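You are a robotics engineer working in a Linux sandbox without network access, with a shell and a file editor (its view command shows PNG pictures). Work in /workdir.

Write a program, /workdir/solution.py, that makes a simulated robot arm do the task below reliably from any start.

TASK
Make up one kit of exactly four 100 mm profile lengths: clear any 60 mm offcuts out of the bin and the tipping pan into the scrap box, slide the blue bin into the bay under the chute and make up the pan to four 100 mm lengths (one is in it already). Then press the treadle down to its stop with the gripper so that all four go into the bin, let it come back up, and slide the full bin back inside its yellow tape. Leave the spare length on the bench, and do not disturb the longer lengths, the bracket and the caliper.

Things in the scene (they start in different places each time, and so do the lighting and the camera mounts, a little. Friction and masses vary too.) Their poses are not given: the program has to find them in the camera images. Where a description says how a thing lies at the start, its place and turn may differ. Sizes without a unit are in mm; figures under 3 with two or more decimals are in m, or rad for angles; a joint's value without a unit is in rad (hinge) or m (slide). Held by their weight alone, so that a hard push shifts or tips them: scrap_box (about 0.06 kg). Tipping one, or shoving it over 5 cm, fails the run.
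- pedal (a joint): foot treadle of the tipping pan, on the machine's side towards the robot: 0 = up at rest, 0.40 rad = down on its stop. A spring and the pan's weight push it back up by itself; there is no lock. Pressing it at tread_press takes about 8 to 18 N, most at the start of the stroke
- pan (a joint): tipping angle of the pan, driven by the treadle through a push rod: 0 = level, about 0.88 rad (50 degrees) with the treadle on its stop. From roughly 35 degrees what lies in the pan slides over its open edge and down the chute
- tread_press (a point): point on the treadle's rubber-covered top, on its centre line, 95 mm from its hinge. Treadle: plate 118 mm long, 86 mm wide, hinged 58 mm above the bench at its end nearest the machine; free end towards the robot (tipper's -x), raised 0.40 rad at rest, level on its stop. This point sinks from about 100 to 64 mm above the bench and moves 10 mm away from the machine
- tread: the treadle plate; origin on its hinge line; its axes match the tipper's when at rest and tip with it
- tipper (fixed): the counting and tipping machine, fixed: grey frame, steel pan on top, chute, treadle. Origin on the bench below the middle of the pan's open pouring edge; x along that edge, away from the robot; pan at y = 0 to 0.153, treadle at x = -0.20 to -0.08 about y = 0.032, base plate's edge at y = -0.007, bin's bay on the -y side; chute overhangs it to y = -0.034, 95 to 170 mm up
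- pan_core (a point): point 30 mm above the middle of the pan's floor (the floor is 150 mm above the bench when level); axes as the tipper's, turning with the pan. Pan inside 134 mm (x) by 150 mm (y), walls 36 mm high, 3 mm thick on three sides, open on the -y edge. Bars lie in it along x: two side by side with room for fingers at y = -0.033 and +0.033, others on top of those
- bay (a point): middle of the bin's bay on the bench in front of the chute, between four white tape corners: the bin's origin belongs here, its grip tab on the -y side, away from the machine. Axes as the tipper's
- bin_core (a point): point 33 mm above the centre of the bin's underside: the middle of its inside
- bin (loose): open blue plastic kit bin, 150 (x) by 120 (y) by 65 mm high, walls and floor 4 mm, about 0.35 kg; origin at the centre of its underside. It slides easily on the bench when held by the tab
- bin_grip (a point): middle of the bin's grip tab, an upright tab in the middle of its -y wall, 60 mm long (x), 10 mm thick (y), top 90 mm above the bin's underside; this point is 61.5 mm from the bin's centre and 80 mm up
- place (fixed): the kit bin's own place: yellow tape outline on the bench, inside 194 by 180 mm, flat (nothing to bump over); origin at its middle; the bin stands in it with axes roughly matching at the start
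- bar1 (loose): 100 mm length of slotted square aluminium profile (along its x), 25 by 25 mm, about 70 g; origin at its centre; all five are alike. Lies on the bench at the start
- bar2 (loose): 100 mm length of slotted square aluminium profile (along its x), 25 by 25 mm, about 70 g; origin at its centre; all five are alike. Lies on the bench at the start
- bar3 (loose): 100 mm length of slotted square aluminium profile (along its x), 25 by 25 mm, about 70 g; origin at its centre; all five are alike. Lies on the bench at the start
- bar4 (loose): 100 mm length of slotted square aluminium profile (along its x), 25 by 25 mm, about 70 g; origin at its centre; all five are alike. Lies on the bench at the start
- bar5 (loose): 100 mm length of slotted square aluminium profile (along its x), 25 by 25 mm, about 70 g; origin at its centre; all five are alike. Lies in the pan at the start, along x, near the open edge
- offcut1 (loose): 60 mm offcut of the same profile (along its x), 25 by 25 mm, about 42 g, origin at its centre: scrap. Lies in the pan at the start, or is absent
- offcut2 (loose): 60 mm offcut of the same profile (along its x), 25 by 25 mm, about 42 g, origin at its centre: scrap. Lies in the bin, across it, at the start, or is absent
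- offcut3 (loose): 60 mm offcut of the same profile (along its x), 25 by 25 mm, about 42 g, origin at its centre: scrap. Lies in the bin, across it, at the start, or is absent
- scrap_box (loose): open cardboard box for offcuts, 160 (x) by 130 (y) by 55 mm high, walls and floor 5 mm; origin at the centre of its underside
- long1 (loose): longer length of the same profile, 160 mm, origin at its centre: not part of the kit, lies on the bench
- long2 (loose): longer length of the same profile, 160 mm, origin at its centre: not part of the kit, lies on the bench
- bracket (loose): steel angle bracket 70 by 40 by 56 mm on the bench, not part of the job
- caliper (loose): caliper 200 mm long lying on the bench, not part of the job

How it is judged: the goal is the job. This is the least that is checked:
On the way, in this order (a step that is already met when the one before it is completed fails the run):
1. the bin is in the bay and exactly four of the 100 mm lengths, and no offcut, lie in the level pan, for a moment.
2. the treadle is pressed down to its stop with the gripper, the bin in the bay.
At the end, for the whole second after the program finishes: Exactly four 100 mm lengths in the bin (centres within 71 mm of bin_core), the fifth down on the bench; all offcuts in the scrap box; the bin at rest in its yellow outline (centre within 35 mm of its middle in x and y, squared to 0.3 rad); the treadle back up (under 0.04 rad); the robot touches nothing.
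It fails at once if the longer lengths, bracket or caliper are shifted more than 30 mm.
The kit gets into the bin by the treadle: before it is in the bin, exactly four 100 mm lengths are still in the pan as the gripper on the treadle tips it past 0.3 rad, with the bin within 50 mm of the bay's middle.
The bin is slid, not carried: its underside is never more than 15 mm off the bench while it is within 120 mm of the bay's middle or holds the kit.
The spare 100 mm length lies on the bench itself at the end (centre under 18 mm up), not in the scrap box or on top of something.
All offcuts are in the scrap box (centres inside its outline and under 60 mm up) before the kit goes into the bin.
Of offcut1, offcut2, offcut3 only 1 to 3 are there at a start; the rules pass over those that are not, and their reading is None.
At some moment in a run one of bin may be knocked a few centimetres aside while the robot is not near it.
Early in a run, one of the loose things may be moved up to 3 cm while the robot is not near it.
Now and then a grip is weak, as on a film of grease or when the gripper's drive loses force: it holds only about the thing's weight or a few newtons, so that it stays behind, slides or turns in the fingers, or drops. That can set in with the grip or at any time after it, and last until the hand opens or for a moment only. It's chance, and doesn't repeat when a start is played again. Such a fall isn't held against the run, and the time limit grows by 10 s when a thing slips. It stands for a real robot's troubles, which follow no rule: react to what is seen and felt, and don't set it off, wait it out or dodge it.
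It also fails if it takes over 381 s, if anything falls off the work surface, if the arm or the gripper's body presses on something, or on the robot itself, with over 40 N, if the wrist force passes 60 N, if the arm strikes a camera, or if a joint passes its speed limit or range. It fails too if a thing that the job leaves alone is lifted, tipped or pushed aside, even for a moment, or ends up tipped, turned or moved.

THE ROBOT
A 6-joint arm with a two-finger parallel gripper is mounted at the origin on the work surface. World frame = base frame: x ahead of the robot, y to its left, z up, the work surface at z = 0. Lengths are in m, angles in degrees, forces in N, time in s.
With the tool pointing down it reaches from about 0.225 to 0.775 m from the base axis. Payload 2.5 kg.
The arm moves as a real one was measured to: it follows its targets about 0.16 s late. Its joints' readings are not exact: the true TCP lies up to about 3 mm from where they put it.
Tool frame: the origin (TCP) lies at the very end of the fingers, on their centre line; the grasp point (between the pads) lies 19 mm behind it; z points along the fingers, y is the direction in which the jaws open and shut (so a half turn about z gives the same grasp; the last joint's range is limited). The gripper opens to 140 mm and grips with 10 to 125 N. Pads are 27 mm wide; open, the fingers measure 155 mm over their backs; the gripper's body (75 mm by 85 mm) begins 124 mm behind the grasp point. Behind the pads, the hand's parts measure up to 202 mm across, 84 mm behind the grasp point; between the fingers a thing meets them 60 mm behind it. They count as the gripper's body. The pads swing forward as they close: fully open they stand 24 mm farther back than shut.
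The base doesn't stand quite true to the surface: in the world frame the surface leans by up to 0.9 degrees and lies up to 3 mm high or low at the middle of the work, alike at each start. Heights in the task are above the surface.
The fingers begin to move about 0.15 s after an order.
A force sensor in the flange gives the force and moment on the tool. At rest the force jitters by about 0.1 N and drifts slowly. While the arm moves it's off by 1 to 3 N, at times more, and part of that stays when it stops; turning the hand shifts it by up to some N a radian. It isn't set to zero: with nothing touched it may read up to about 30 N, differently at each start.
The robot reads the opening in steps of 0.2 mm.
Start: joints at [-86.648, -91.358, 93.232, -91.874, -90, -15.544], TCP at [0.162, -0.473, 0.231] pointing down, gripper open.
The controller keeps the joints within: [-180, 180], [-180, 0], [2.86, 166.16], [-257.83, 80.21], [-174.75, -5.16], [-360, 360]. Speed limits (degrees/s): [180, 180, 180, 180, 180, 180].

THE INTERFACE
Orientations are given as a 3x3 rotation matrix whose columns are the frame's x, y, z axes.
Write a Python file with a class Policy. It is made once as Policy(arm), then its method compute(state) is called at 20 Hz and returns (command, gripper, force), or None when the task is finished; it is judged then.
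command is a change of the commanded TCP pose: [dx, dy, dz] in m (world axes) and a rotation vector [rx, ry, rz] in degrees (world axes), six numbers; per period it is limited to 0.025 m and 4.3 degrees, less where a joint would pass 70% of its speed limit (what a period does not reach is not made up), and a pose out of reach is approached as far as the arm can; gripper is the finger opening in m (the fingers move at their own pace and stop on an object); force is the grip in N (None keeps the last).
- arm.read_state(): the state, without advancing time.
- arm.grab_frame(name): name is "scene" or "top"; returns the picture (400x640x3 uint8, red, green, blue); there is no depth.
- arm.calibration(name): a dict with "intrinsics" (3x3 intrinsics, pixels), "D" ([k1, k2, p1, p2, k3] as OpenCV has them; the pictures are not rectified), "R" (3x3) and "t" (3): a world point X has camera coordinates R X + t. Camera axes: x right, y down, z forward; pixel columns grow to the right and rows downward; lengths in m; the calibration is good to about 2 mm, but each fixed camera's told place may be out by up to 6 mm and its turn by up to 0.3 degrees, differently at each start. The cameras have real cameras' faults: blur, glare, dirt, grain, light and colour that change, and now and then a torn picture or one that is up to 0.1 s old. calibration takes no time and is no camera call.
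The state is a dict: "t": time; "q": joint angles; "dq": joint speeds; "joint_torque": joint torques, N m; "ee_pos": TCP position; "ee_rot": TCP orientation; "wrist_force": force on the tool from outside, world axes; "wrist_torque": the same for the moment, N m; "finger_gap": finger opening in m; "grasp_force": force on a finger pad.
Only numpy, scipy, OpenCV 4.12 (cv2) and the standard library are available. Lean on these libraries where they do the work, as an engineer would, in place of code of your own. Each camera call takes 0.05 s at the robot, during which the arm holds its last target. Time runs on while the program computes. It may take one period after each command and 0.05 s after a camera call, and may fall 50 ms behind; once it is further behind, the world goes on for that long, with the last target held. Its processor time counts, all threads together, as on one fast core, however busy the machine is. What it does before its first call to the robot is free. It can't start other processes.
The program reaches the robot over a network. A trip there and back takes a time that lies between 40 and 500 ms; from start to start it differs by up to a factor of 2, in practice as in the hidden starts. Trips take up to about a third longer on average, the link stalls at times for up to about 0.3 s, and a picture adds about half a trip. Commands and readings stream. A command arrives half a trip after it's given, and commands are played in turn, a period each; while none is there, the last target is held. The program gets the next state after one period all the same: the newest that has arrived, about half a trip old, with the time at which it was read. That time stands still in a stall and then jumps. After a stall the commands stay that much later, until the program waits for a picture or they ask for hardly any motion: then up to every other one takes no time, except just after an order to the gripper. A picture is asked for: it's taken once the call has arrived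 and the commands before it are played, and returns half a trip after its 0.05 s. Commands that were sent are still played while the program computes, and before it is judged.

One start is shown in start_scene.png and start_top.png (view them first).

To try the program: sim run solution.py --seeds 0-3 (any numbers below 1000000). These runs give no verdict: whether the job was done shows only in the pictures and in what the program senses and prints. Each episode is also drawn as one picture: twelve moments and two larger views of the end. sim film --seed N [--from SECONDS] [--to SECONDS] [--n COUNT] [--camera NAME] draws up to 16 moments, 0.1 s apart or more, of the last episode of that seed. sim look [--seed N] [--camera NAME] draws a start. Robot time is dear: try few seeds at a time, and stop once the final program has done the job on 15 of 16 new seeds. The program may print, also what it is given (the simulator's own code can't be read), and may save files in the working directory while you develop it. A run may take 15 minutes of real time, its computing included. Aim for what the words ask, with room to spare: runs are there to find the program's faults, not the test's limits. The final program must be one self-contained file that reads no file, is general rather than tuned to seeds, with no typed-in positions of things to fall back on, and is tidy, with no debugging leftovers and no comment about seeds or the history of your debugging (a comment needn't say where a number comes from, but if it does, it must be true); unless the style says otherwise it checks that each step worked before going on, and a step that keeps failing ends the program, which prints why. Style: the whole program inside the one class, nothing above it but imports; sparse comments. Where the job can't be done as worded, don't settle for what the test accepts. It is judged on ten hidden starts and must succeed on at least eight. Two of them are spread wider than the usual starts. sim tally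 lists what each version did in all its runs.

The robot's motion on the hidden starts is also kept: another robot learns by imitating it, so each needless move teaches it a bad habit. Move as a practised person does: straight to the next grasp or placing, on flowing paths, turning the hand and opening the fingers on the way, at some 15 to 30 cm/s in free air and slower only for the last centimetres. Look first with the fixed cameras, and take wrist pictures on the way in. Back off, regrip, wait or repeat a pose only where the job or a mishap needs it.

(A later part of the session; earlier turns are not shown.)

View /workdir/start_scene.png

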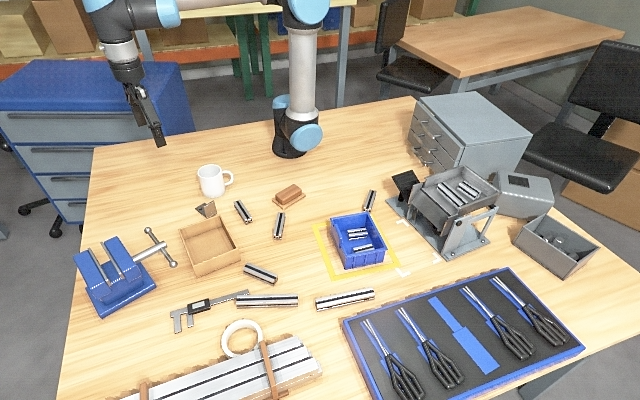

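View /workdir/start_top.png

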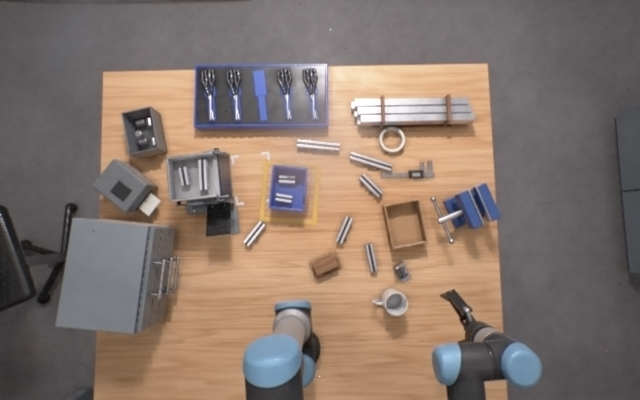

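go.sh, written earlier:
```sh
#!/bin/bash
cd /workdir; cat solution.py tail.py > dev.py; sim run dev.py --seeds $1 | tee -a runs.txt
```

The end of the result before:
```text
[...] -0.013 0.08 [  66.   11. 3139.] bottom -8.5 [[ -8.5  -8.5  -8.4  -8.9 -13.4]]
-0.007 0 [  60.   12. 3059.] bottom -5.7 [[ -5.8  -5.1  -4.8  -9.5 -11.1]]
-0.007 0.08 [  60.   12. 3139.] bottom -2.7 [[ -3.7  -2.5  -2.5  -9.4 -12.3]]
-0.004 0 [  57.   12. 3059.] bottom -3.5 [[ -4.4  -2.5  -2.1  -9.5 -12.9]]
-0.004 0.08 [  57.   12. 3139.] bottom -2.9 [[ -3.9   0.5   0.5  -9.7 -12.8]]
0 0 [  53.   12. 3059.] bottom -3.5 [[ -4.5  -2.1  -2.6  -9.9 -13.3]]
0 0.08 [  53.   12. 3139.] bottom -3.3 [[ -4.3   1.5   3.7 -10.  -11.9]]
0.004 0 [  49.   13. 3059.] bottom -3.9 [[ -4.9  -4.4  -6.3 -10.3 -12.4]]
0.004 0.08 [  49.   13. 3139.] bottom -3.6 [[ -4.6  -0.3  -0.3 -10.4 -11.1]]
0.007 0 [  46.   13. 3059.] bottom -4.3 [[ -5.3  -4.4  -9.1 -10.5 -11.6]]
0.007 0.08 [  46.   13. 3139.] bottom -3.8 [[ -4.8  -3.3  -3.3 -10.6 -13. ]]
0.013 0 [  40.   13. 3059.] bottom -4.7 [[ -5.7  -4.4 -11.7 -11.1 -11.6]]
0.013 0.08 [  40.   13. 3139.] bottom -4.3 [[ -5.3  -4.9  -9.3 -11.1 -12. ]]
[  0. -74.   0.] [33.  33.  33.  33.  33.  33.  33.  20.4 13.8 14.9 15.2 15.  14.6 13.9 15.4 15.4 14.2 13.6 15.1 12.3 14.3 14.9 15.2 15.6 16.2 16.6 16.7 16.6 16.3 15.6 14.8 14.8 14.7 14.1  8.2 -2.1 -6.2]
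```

```bash
cd /workdir && wc -l solution.py && sed -n 1,620p solution.py
```

```bash
cd /workdir && sed -n 620,1200p solution.py; cat t32.py; cat go.sh; cat tail.py
```

```text
1177 solution.py
from collections import deque
from types import SimpleNamespace

import cv2
import numpy as np
from scipy.ndimage import gaussian_filter1d
from scipy.optimize import least_squares
from scipy.spatial import cKDTree
from scipy.spatial.transform import Rotation


class Policy:
    """Makes up a kit of four profile lengths with the tipping machine.

    A pose is (x, y, yaw) on the bench as the top camera sees it; heights are above the bench.
    Steps are generators that yield once a period and return whether they worked.
    """

    # The bench's plane in the robot's frame, measured by touching it.
    SLOPE = Rotation.from_rotvec([-0.0040, 0.0073, 0]).as_matrix()
    BENCH = np.array([0, 0, 0.0037])

    SIDE = 0.025
    OFFCUT, BAR, LONG = 0.06, 0.10, 0.16
    KIT = 4
    FLOOR = {"bench": 0.0, "bin": 0.004, "box": 0.005, "pan": 0.150}
    BAY = np.array([0, -0.086, 0])
    TAB = np.array([0, -0.0615, 0])
    # The blue cap above the wrist, from the fingertips.
    CAP, CAP_RADIUS = np.array([-0.0035, -0.0005, 0.388]), 0.037
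    COLOUR = np.eye(3, dtype=np.float32) / 3 ** 0.5
    BLUE = np.float32([[-1], [0], [1]])

    PERIOD = 0.05
    SPEED, SLOW, ACCELERATION = 0.28, 0.045, 0.7
    TURN_ARM = 0.22
    DEPTH, SNUG, LEAN, PITCH = 0.009, 0.006, 0.22, 0.25
    PART_GRIP, BIN_GRIP = 10, 30
    MAX_MISHAPS = 10

    def __init__(self, arm):
        cv2.setNumThreads(1)
        self.arm = arm
        self.state = arm.read_state()
        self.cams = {}
        for name in ("top", "scene"):
            c = arm.calibration(name)
            R = np.array(c["R"])
            self.cams[name] = SimpleNamespace(K=np.array(c["intrinsics"]), D=np.array(c["D"]), R=R @ self.SLOPE,
                                              t=c["t"] + R @ self.BENCH, usual={}, bias={})
        self.top, self.scene = self.cams["top"], self.cams["scene"]
        self.true_top, self.cap_sightings = self.top, []
        self.frames, self.parts = {}, []
        self.delivered, self.mishaps, self.slipped_at = 0, 0, None
        self.hand = self.measured_hand()
        self.lookout = self.hand.copy()
        self.take_bearings()
        self.opening, self.grip = self.state["finger_gap"], self.PART_GRIP
        self.forces = deque(maxlen=300)
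        self.steps = self.job()

    def compute(self, state):
        self.state = max(state, self.state, key=lambda s: s["t"])
        self.forces.append(self.state["wrist_force"])
        try:
            next(self.steps)
        except StopIteration:
            return None
        except RuntimeError as why:
            print("Giving up:", why)
            return None
        move = self.SLOPE @ self.hand[:3] + self.BENCH - self.sent_position
        turn = (Rotation.from_euler("ZXY", self.hand[3:] + [0, np.pi, 0]) * self.sent_rotation.inv()).as_rotvec()
        share = 1 / max(1, np.linalg.norm(move) / 0.018, np.linalg.norm(turn / [0.045, 0.045, 0.07]))
        self.sent_position = self.sent_position + share * move
        self.sent_rotation = Rotation.from_rotvec(share * turn) * self.sent_rotation
        return share * np.r_[move, np.degrees(turn)], float(self.opening), self.grip

    def take_bearings(self):
        """With the arm at rest, takes its pose as the one that the commands so far have added up to."""
        self.sent_position, self.sent_rotation = self.state["ee_pos"], Rotation.from_matrix(self.state["ee_rot"])

    # ---- the job

    def job(self):
        self.first_look()
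        while step := self.next_step():
            if not (yield from step):
                yield from self.recover()
        if not self.machine_is_at_rest():
            raise RuntimeError("the pan and treadle do not seem to have come back to rest")
        print("Done: the kit is in the bin and the bin is in its place.")

    def next_step(self):
        scrap = [p for p in self.parts if p.length == self.OFFCUT and p.where != "box" and not p.covered]
        if scrap:
            return self.move_part(min(scrap, key=lambda p: (p.where != "bin", -self.plan_grasp(p).room)), self.box_spot)
        in_pan = self.bars("pan")
        wanted = self.KIT - self.delivered
        crooked = [p for p in in_pan if not p.covered and not self.lies_straight(p)]
        if crooked and not self.delivered:
            return self.move_part(crooked[0], self.pan_spot)
        if len(in_pan) < wanted:
            if self.pan_spot() is None:
                return self.move_part(max((p for p in in_pan if not p.covered), key=lambda p: p.z), self.pan_spot)
            return self.move_part(self.choose_bar(), self.pan_spot)
        if wanted:
            return self.tip_pan() if self.bin_is_at(self.bay(), 0.014) else self.slide_bin(self.bay())
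        if not self.bin_is_at(self.frames["place"], 0.016):
            return self.slide_bin(self.frames["place"])
        return None

    def complain(self, what):
        print("%.1f s: %s" % (self.state["t"], what))
        self.mishaps += 1
        if self.mishaps > self.MAX_MISHAPS:
            raise RuntimeError("steps keep failing")
        return False

    def recover(self):
        """Takes the arm out of the cameras' way and looks for what is lost."""
        yield from self.follow(self.route(self.lookout), limit=np.inf)
        if not (self.look() or self.look()):
            for part in self.lost():
                self.account_for(part)
        self.take_bearings()

    def account_for(self, part):
        """A piece that cannot be seen lies under another, or else is left alone where it was lost."""
        if part.length == self.OFFCUT and part.where != "box":
            raise RuntimeError("an offcut cannot be found")
        part.lost, part.covered = False, True
        tops = [p for p in self.bars("pan") if not (p.covered or p.lost) and part.where == "pan"]
        for top in sorted(tops, key=lambda p: -self.overlap(p, part)):
            floor = self.FLOOR["pan"] + self.SIDE
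            raised = self.at_height(top.pose, top.z, floor + self.SIDE)
            supported = any(p.covered and p is not part and self.overlap(top, p) > 0.5 for p in self.parts)
            if not supported and self.scene_score(raised, floor + self.SIDE, top.length, 0.003) > 1.5:
                part.pose, part.z = part.pose if self.overlap(top, part) else raised, floor
                top.pose, top.z, top.usual = raised, floor + self.SIDE, None
                return
        self.complain("a piece cannot be seen (%s); going on with the rest" % part.where)

    def bars(self, *places):
        return [p for p in self.parts if p.length == self.BAR and p.where in places]

    def lost(self):
        return [p for p in self.parts if p.lost]

    def bay(self):
        """Where the bin belongs under the chute: a little off the middle if a longer length reaches into the bay."""
        shifts = self.grid(np.arange(-7, 8) * 0.002, np.arange(7) * 0.002, [0])
        poses, points = self.compose(self.frames["tipper"], self.BAY + shifts), self.long_points()
        rooms = [min(self.room_beside_bin(pose, points)[0], 0.008) for pose in poses]
        return poses[np.argmax(rooms - 0.3 * abs(shifts).sum(1))]

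    def longs(self):
        return [p for p in self.parts if p.length == self.LONG]

    def long_points(self):
        return np.concatenate([np.zeros((0, 3))] + [self.footprint(p) for p in self.longs()])

    def bin_is_at(self, goal, tolerance):
        return (abs(self.relative(goal, self.frames["bin"])) < [tolerance, tolerance, 0.12]).all()

    def lies_straight(self, part):
        x, _, yaw = self.relative(self.frames["tipper"], part.pose)
        return abs(self.half_turn(yaw)) < 0.3 and abs(x) < 0.022 and not part.leans

    def choose_bar(self):
        """The bar to load next: one that is astray or in the bin's way, or else the handiest."""
        bay = self.bay()
        lane = np.r_[self.plan_slide(bay, self.longs())[::2], [self.frames["place"]]]

        def cost(part):
            points = self.footprint(part)
            in_the_way = np.clip(0.03 - min(self.room_beside_bin(pose, points)[0] for pose in lane), 0, 0.06)
            grasp = self.plan_grasp(part)
            cramped = max(0.005 - grasp.room, 0) + (self.pan_spot(grasp) is None)
            return (self.distance(part.pose, bay) - 15 * in_the_way + 100 * cramped
                    - 2 * (part.where != "bench" or part.z > 0.03))
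        loose = [p for p in self.bars("bench", "bin", "box") if not p.covered]
        if not loose:
            raise RuntimeError("no 100 mm length is left in sight")
        return min(loose, key=cost)

    def move_part(self, part, find_spot):
        if self.plan_grasp(part).room < 0.001:
            raise RuntimeError("there is no room for the fingers beside a piece (%s)" % part.where)
        grasp = yield from self.reach(lambda: self.plan_grasp(part), check_aim=part.where == "bin")
        if not grasp:
            return False
        yield from self.take_hold(self.PART_GRIP)
        self.parts = [p for p in self.parts if p is not part]
        self.uncover(part)
        self.review()
        spot, start = find_spot(grasp), self.hand
        missed = abs(self.state["finger_gap"] - grasp.width) > 0.006
        if missed or spot is None or any(p.where == spot.where for p in self.lost()):
            yield from self.let_go(grasp.opening)
            part.lost = True
            self.parts.append(part)
            return self.complain("the grasp missed" if missed else "the pan's load has shifted")

        goal = self.hand_pose(spot.pose + [0, 0, grasp.offset[2]], spot.floor + grasp.depth + 0.0015)
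        goal[:2] += self.put(grasp.offset, [0, 0, part.pose[2] + goal[3] - start[3]])[:2]
        goal[4:], out = start[4:], self.way_out(part)
        arrived = yield from self.follow([out] + self.route(goal, 0.06, out), holding=self.SIDE)
        placed = self.new_part(spot.pose, spot.floor + self.SIDE, part.length, spot.where)
        if not arrived and self.slipped_at is None and self.distance(self.hand, goal) > 0.02:
            placed = part
            yield from self.follow(self.route(out + [0, 0, 0.002, 0, 0, 0], 0.06), speed=0.12, holding=self.SIDE)
        if self.slipped_at is not None:
            return self.after_slip(part, start, placed, goal)
        yield from self.let_go(grasp.width + 0.013)
        self.parts.append(placed)
        if not arrived:
            placed.lost = True
            return self.complain("the piece met something on the way")
        if spot.base:
            spot.base.covered = True
        return self.look() or self.complain("things are not where they were")

    def after_slip(self, part, start, placed, goal):
        """Notes where a piece that slipped should be; true if it is seen to have stayed where it lay."""
        self.complain("the piece slipped out of the fingers")
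        stayed = (abs(self.slipped_at - start)[:3] < [0.01, 0.01, 0.06]).all()
        if not stayed and self.distance(self.slipped_at, goal) < (0.14 if placed.where == "box" else 0.07):
            part = placed
        elif not stayed:
            part = self.new_part(self.slipped_at[[0, 1, 3]], self.SIDE, part.length, "bench")
        self.parts.append(part)
        if stayed and part.where == "bench" and self.look() and self.in_view(self.scene, part):
            return True
        part.lost = True
        return False

    def reach(self, aim, check_aim):
        """Brings the open fingers down to the grasp that aim() gives, if asked after a look from just above it.

        Until the top camera has seen the wrist's cap there is always a look on the way, from where that is in view.
        """
        grasp = aim()
        if check_aim or not self.cap_sightings:
            pose, z = grasp.way[0][:2]
            z = max(z + 0.04, grasp.top + 0.085 * (grasp.width > 0.02))
            if not check_aim:
                pose = self.at_height(pose, grasp.top, z + self.CAP[2])
            if not (yield from self.follow(self.route(self.hand_pose(pose, z)), opening=grasp.opening)):
                return self.complain("the hand met something")
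            if not (self.cap_sightings and self.glance() or self.look() and (self.cap_sightings or self.look())):
                return self.complain("something was moved")
            grasp = aim()
        first, *rest = [self.hand_pose(*point) for point in grasp.way]
        narrowing = (grasp.top - (0.006 if rest else 0.001) - self.setback(grasp.width), grasp.width + self.SNUG)
        arrived = yield from self.follow(self.route(first) + rest, opening=grasp.opening, narrowing=narrowing)
        return grasp if arrived else self.complain("the fingers met something")

    def take_hold(self, force):
        """Closes the fingers, taking the pictures while the arm settles and they close."""
        self.photograph("scene")
        self.opening, self.grip = 0.0, force
        yield
        self.photograph("top")
        for _ in range(10):
            if self.state["grasp_force"] > 0.7 * force:
                break
            yield

    def let_go(self, opening):
        yield from self.pause(2)
        self.opening = opening
        yield from self.pause(2)

    @staticmethod
    def pause(periods):
        for _ in range(periods):
            yield

    def slide_bin(self, goal):
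        rooms = [self.room_beside_bin(pose, self.long_points())[0] for pose in self.plan_slide(goal, self.parts)]
        if min(rooms) < min(rooms[0], 0) - 0.008:
            raise RuntimeError("the bin cannot be slid there without shoving a longer length")
        if not (yield from self.reach(self.tab_grasp, check_aim=True)):
            return False
        yield from self.take_hold(self.BIN_GRIP)
        in_order = self.review()
        if not (in_order and 0.006 < self.state["finger_gap"] < 0.016):
            yield from self.let_go(0.036)
            return self.complain("the bin's tab was missed" if in_order else "things are not where they were")
        track = self.plan_slide(goal, self.parts)
        turns = self.hand[3] - self.half_turn(self.hand[3] - track[0, 2]) - track[0, 2]
        way = np.array([np.r_[self.to_robot(tab[:2], 0), self.hand[2], tab[2] + turns, 0, 0]
                        for tab in (self.compose(pose, self.TAB) for pose in track)])
        run = np.r_[0, np.cumsum(np.linalg.norm(np.diff(way[:, :2], axis=0), axis=1))]
        way += np.outer(1 - run / run[-1], self.hand - way[0])
        arrived = yield from self.follow(way[1:], speed=0.16, holding=0.01, limit=28)
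        yield from self.let_go(0.03)
        left_at = self.hand if self.slipped_at is None else self.slipped_at
        self.frames["bin"] = track[np.linalg.norm((way - left_at)[:, :2], axis=1).argmin()]
        yield from self.pause(3)
        if not arrived:
            return self.complain("the bin did not slide freely")
        if self.delivered == self.KIT:
            yield from self.follow([self.hand + [0, 0, 0.08, 0, 0, 0]])
            return self.look() and self.survey() or self.complain("the pieces do not add up")
< truncated lines 308-375 >
...tacles(self, but=None):
        """Points on the tops of everything that is known to stand on the bench."""
        pan = [self.edges(self.rectangle(0.067 + d, 0.075 + d / 2, 0.187, 0.075 + d / 2), False) for d in (0, 0.008)]
        chute = [self.edges(self.rectangle(0.072, 0.017, 0.17, -0.017))[::2], [[(-0.07, -0.034, 0.1), (0.07, -0.034, 0.1)]]]
        frame = self.edges(self.rectangle(0.092, 0.08, 0.165, 0.07))[::2]
        base = self.edges(self.rectangle(0.106, 0.091, 0.008, 0.084))
        treadle = self.edges(self.rectangle(0.055, 0.046, 0.11, 0.029) - [0.145, 0, 0])
        shapes = {
            "tipper": pan + chute + [frame, base, treadle],
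            "bin": [self.edges(self.rectangle(0.071, 0.056, 0.065)), self.edges(self.rectangle(0.08, 0.063, 0.065, 0.002)),
                    self.edges(self.rectangle(0.03, 0.005, 0.09, self.TAB[1]))],
            "box": [self.edges(self.rectangle(0.08 - d, 0.065 - d, 0.055)) for d in (0, 0.005)]}
        points = [self.put(self.dotted(np.concatenate(lines), 30).reshape(-1, 3), self.frames[thing])
                  for thing, lines in shapes.items()]
        return np.concatenate(points + [self.footprint(p) for p in self.parts if p is not but])

    def hand_room(self, points, pose, z, opening, lean=0.0, pitch=0.0):
        """The least sideways distance from the hand, with its TCP at height z, to the points."""
        u, v, h = self.put(points - [*pose[:2], z], [0, 0, -pose[2]]).T
        u, v, h = abs(u + pitch * h), abs(v + lean * h), h - lean * v - pitch * u
        half, room = opening / 2, 0.05
        for bottom, half_u, half_v in ((-0.002, 0.0135, half + 0.0075), (0.031 + self.setback(opening), 0.0135, half + 0.014),
                                       (0.072, 0.019, half + 0.032), (0.11, 0.02, max(0.058, half + 0.033)),
                                       (0.138, 0.043, 0.068)):
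            room = np.maximum(u - half_u, v - half_v)[h > bottom].min(initial=room)
        return room

    @staticmethod
    def setback(opening):
        """How far the fingertips stand back from where they are when shut."""
        return 0.1 - np.sqrt(0.1 ** 2 - (opening / 2 - 0.005) ** 2)

    def holds(self, part):
        """Ways to hold a piece, across it or by its ends: the hand's offset, the width, the pitch and a price."""
        reach = part.length / 2 - 0.018
        for along in (0, -reach / 2, reach / 2, -reach, reach):
            yield [along, 0, 0], self.SIDE, 0, 0.2 * abs(along)
        for across in (0, -0.007, 0.007, -0.013, 0.013):
            if part.length == self.OFFCUT:
                yield [0, across, np.pi / 2], part.length, 0, 0.008 + 0.1 * abs(across)
            elif part.where == "bench":
                for pitch in (0, -self.PITCH, self.PITCH):
                    yield [0, across, np.pi / 2], part.length, pitch, 0.009 + 0.2 * abs(across) + 0.004 * abs(pitch)

    def plan_grasp(self, part):
        """The grasp that leaves the fingers the most room, as near the middle of the piece as it can be.

        Beside a wall the hand goes in leaning away from it and straightens at the bottom.
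        Beside the chute it takes a bar by its ends, pitched away from the machine.
        """
        points = self.obstacles(but=part)
        points = points[(np.hypot(*(points[:, :2] - part.pose[:2]).T) < 0.15) & (points[:, 2] > part.z - self.SIDE)]
        loose_walls = part.where in ("bin", "box")
        leans = [0] if part.where == "bench" else [0, -self.LEAN, self.LEAN]
        entries = self.grid(leans, [0.045, 0.03, 0.023, 0.018, 0.014, 0.011, 0.008, 0.006])
        best = SimpleNamespace(value=-np.inf)
        for offset, width, pitch, price in self.holds(part):
            pose, depth = self.compose(part.pose, offset), max(self.DEPTH - self.setback(width), 0.003)
            z, snug_z = part.z - self.SIDE + depth, part.z - 0.009 - self.setback(width)
            at_bottom = self.hand_room(points, pose, z, width + self.SNUG, 0, pitch) + (0.007 if loose_walls else 0.002)
            for lean, spare in entries[width + entries[:, 1] < 0.128]:
                room, cost = min(spare / 2, at_bottom), price + 0.008 * abs(lean)
                if min(room, 0.011) + 0.1 * room - cost <= best.value:
                    continue
                room = min(room, self.hand_room(points, pose, snug_z, width + spare, lean, pitch))
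                value = min(room, 0.011) + 0.1 * room + 3 * min(room - 0.0055, 0) - cost
                if value > best.value:
                    way = [(pose, z, 0, pitch)]
                    if lean:
                        way[:0] = (self.compose(pose, [0, -0.055 * lean, 0]), snug_z + 0.055, lean), (pose, snug_z, lean)
                    elif pitch:
                        way.insert(0, (self.compose(pose, [-0.17 * pitch, 0, 0]), z + 0.17, 0, pitch))
                    best = SimpleNamespace(way=way, top=part.z, depth=depth, offset=offset, width=width,
                                           opening=width + spare, room=room, value=value)
        return best

    def way_out(self, part):
        """Where to take a piece before lifting it, so that it clears the chute's overhang."""
        tipper = self.frames["tipper"]
        x, y, _ = self.put(self.footprint(part) - [*tipper[:2], 0], [0, 0, -tipper[2]]).T
        under = y[abs(x) < 0.085].max(initial=-1) + 0.048
        if part.where != "bench" or under < 0:
            return self.hand
        return self.hand + np.r_[self.put([0, -under, 0.035], [0, 0, tipper[2]]), 0, 0, 0]

    def tab_grasp(self):
        tab = self.compose(self.frames["bin"], self.TAB)
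        return SimpleNamespace(way=[(tab, 0.071)], top=0.08, width=0.01, opening=0.036)

    def box_spot(self, _grasp):
        """Two offcuts go on the box's floor and the third on the first; after a spill they are let go at that height."""
        box = self.frames["box"]
        there = [p for p in self.parts if p.where == "box"]
        spilt = any(p.covered for p in there)
        x = 0 if spilt else (-0.027, 0.027)[len(there) % 2]
        floor = self.FLOOR["box"] + self.SIDE * (spilt or len(there) >= 2)
        inward = 0.013 * np.sign(self.relative(box, self.frames["bin"])[1])
        return SimpleNamespace(pose=self.compose(box, [x, inward, np.pi / 2]), floor=floor, where="box", base=None)

    def pan_spot(self, grasp=None):
        """A free place on the pan's floor, or else on top of a bar: only there do fingers fit at a bar's ends."""
        tipper, floor = self.frames["tipper"], self.FLOOR["pan"]
        points = self.obstacles()
        others = [p for p in self.parts if p.where == "pan"]
        options = [(abs(abs(y - 0.075) - 0.033) + 0.01 * y, [0, y, 0], floor, None) for y in np.arange(0.03, 0.121, 0.003)]
        if grasp and grasp.width == self.BAR:
            options = []
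        for base in others:
            x, y, yaw = self.relative(tipper, base.pose)
            if not base.covered and base.z < floor + 0.03 and self.lies_straight(base):
                options.append((0.2 - y, [np.clip(x, -0.003, 0.003), y, self.half_turn(yaw)], base.z, base))
        for least in (0.006, 0.002):
            for _, local, z, base in sorted(options, key=lambda o: o[0]):
                pose = self.compose(tipper, local)
                beside = abs(self.put(points[points[:, 2] > z + 0.005] - [*pose[:2], 0], [0, 0, -pose[2]]))
                room = min(self.hand_room(points, pose, z + self.DEPTH, 0.038),
                           np.maximum(beside[:, 0] - self.BAR / 2, beside[:, 1] - self.SIDE / 2).min())
                if room > least:
                    return SimpleNamespace(pose=pose, floor=z, where="pan", base=base)
        return None

    def room_beside_bin(self, pose, points, shifts=(0,)):
        """How far the bin stays from the points, at a pose and shifted sideways from it."""
        u, v, _ = self.put(points - [*pose[:2], 0], [0, 0, -pose[2]]).T
        return np.maximum(abs(np.subtract.outer(shifts, u)) - 0.077, abs(v) - 0.062).min(1, initial=1.0)

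    def plan_slide(self, goal, parts):
        """The bin's poses on the straightest way to the goal that stays in reach and clears those parts."""
        start = self.frames["bin"]
        box = self.put(self.dotted(self.edges(self.rectangle(0.08, 0.065, 0)), 15).reshape(-1, 3), self.frames["box"])
        points = np.concatenate([box] + [self.footprint(p) for p in parts if p.where == "bench"])
        line = start + np.outer(np.clip(np.linspace(-0.25, 1.25, 37), 0, 1), goal - start)
        shifts = np.arange(-90, 91) * 0.002
        cost, sources = 1e3 * abs(shifts), []
        for pose in line[1:]:
            arriving = cost + np.subtract.outer(shifts, shifts) ** 2
            crowding = np.maximum(0.014 - self.room_beside_bin(pose, points, shifts), 0)
            too_far = np.maximum(np.hypot(pose[0] + shifts, pose[1]) - 0.74, 0)
            sources.append(arriving.argmin(1))
            cost = arriving.min(1) + 30 * (crowding ** 2 + too_far ** 2) + 0.003 * shifts ** 2
        chosen = [abs(shifts).argmin()]
        for source in sources[::-1]:
            chosen.insert(0, source[chosen[0]])
        smooth = gaussian_filter1d(shifts[chosen], 1, mode="nearest")
        smooth[[0, -1]] = shifts[chosen][[0, -1]]
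        return np.array([self.compose(pose, [shift, 0, 0]) for pose, shift in zip(line, smooth)])

    # ---- moving

    def measured_hand(self):
        rotation = self.state["ee_rot"]
        return np.r_[(self.state["ee_pos"] - self.BENCH) @ self.SLOPE, np.arctan2(rotation[1, 0], rotation[0, 0]), 0, 0]

    def load(self):
        """The force on the hand, less what the sensor mostly reads."""
        return self.forces[-1] - np.median(self.forces, axis=0)

    def to_robot(self, xy, z):
        """Corrects a place seen by the top camera for what the wrist's cap has shown of that camera's error."""
        ray = (self.top.R @ np.r_[xy, z] + self.top.t) @ self.true_top.R
        eye = -self.true_top.t @ self.true_top.R
        return (eye + ray * (z - eye[2]) / ray[2])[:2]

    def hand_pose(self, pose, z, lean=0.0, pitch=0.0):
        """The hand's (x, y, z, yaw, lean, pitch) at a pose, turned the shorter way. Pitch is about the jaws' axis."""
        yaw = self.hand[3] + self.half_turn(pose[2] - self.hand[3])
        if abs(yaw) > 4:
            yaw -= np.pi * np.sign(yaw)
        return np.r_[self.to_robot(pose[:2], z), z, yaw, np.cos(yaw - pose[2]) * np.array([lean, pitch])]

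    def route(self, goal, margin=0.045, start=None):
        """Corners of the lowest arch from the hand to the goal that clears everything on the way."""
        start = self.hand if start is None else start
        if self.distance(start, goal) < 0.018 and abs(goal[3] - start[3]) < 0.15:
            return [np.r_[goal[:2], max(start[2] - 0.015, goal[2]), goal[3:]], goal]
        line, points = np.linspace(start, goal, 30), self.obstacles()
        near = cKDTree(points[:, :2]).query_ball_point(line[:, :2], 0.08)
        line[:, 2] = [points[i, 2].max(initial=0.056) + margin for i in near]
        for end, z in ((0, start[2]), (-1, goal[2])):
            if z > line[end, 2] - margin + 0.015:
                line[end, 2] = z
        corners = [0]
        while corners[-1] < len(line) - 1:
            i = corners[-1]
            slopes = (line[i + 1:, 2] - line[i, 2]) / np.arange(1, len(line) - i)
            corners.append(len(line) - 1 - slopes[::-1].argmax())
        return [*line[corners], goal]

    def smooth_path(self, corners, rounding=0.06):
        """Closely spaced points from the hand through the corners, which are rounded off. Turns are scaled to lengths."""
        scale = np.repeat([1, self.TURN_ARM], 3)
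        kept = [self.hand * scale]
        for corner in corners:
            if np.linalg.norm(corner * scale - kept[-1]) > 1e-4:
                kept.append(corner * scale)
        points, u = [kept[0]], np.linspace(0, 1, 16)[:, None]
        for a, b, c in zip(kept, kept[1:], kept[2:]):
            entry, leave = (b + (p - b) * min(rounding / np.linalg.norm(p - b), 0.5) for p in (a, c))
            points += list((1 - u) ** 2 * entry + 2 * u * (1 - u) * b + u ** 2 * leave)
        points = np.array(points + [kept[-1]])
        run = np.r_[0, np.cumsum(np.linalg.norm(np.diff(points, axis=0), axis=1) + 1e-9)]
        even = np.linspace(0, run[-1], int(run[-1] / 0.002) + 5)
        return even, np.stack([np.interp(even, run, column) for column in points.T], 1), scale

    def follow(self, corners, speed=SPEED, holding=None, opening=None, narrowing=None, limit=16):
        """Moves along a path. Fails if what is held is lost, or backs off if the hand meets something or is about to."""
        run, points, scale = self.smooth_path(corners)
        bend = np.linalg.norm(np.gradient(np.gradient(points, run, axis=0), run, axis=0), axis=1)
        allowed = np.minimum(speed, np.sqrt(1.0 / (np.convolve(bend, np.ones(5) / 5, "same") + 1e-6)))
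        if points[-1, 2] < points[-4, 2]:
            allowed[run > run[-1] - 0.018] = min(speed, self.SLOW)
        allowed[-1] = 0
        ahead = allowed ** 2 + 2 * self.ACCELERATION * run
        allowed = np.sqrt(np.maximum(np.minimum.accumulate(ahead[::-1])[::-1] - 2 * self.ACCELERATION * run, 0))
        s, v, trail, self.slipped_at = 0.0, 0.0, [], None
        while s < run[-1]:
            trail.append(self.hand)
            rise = self.forces[-1] - self.forces[-min(len(trail), 16)]
            bumped = np.linalg.norm(rise) > limit and np.linalg.norm(self.load()) > 0.7 * limit
            if holding and self.slipped_at is None and self.state["finger_gap"] < holding / 2:
                self.slipped_at = self.measured_hand()
            earlier = trail[max(len(trail) - 14, 0)]
            if bumped or self.slipped_at is not None and self.hand[2] < earlier[2] - 0.01:
                self.hand = earlier
                yield from self.pause(16)
                return False
            for _ in range(5):
                gain = self.ACCELERATION * self.PERIOD / 5
                wanted = max(np.interp(s, run, allowed), 0.015)
                v = min(v + gain, wanted) if self.slipped_at is None else max(v - gain, 0)
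                s += v * self.PERIOD / 5
            self.hand = np.array([np.interp(s, run, column) for column in points.T]) / scale
            if opening is not None and (self.hand[2] > corners[0][2] - 0.012 or s > 0.6 * run[-1]):
                self.opening, opening = opening, None
            if narrowing and run[-1] - s < 0.07 and self.hand[2] < narrowing[0]:
                self.opening = narrowing[1]
            yield
            if v == 0:
                break
        return self.slipped_at is None

    # ---- keeping track of things

    def first_look(self):
        for _ in range(3):
            self.photograph("top", "scene")
            self.frames["tipper"], self.frames["bin"] = self.find_tipper(), self.find_bin()
```

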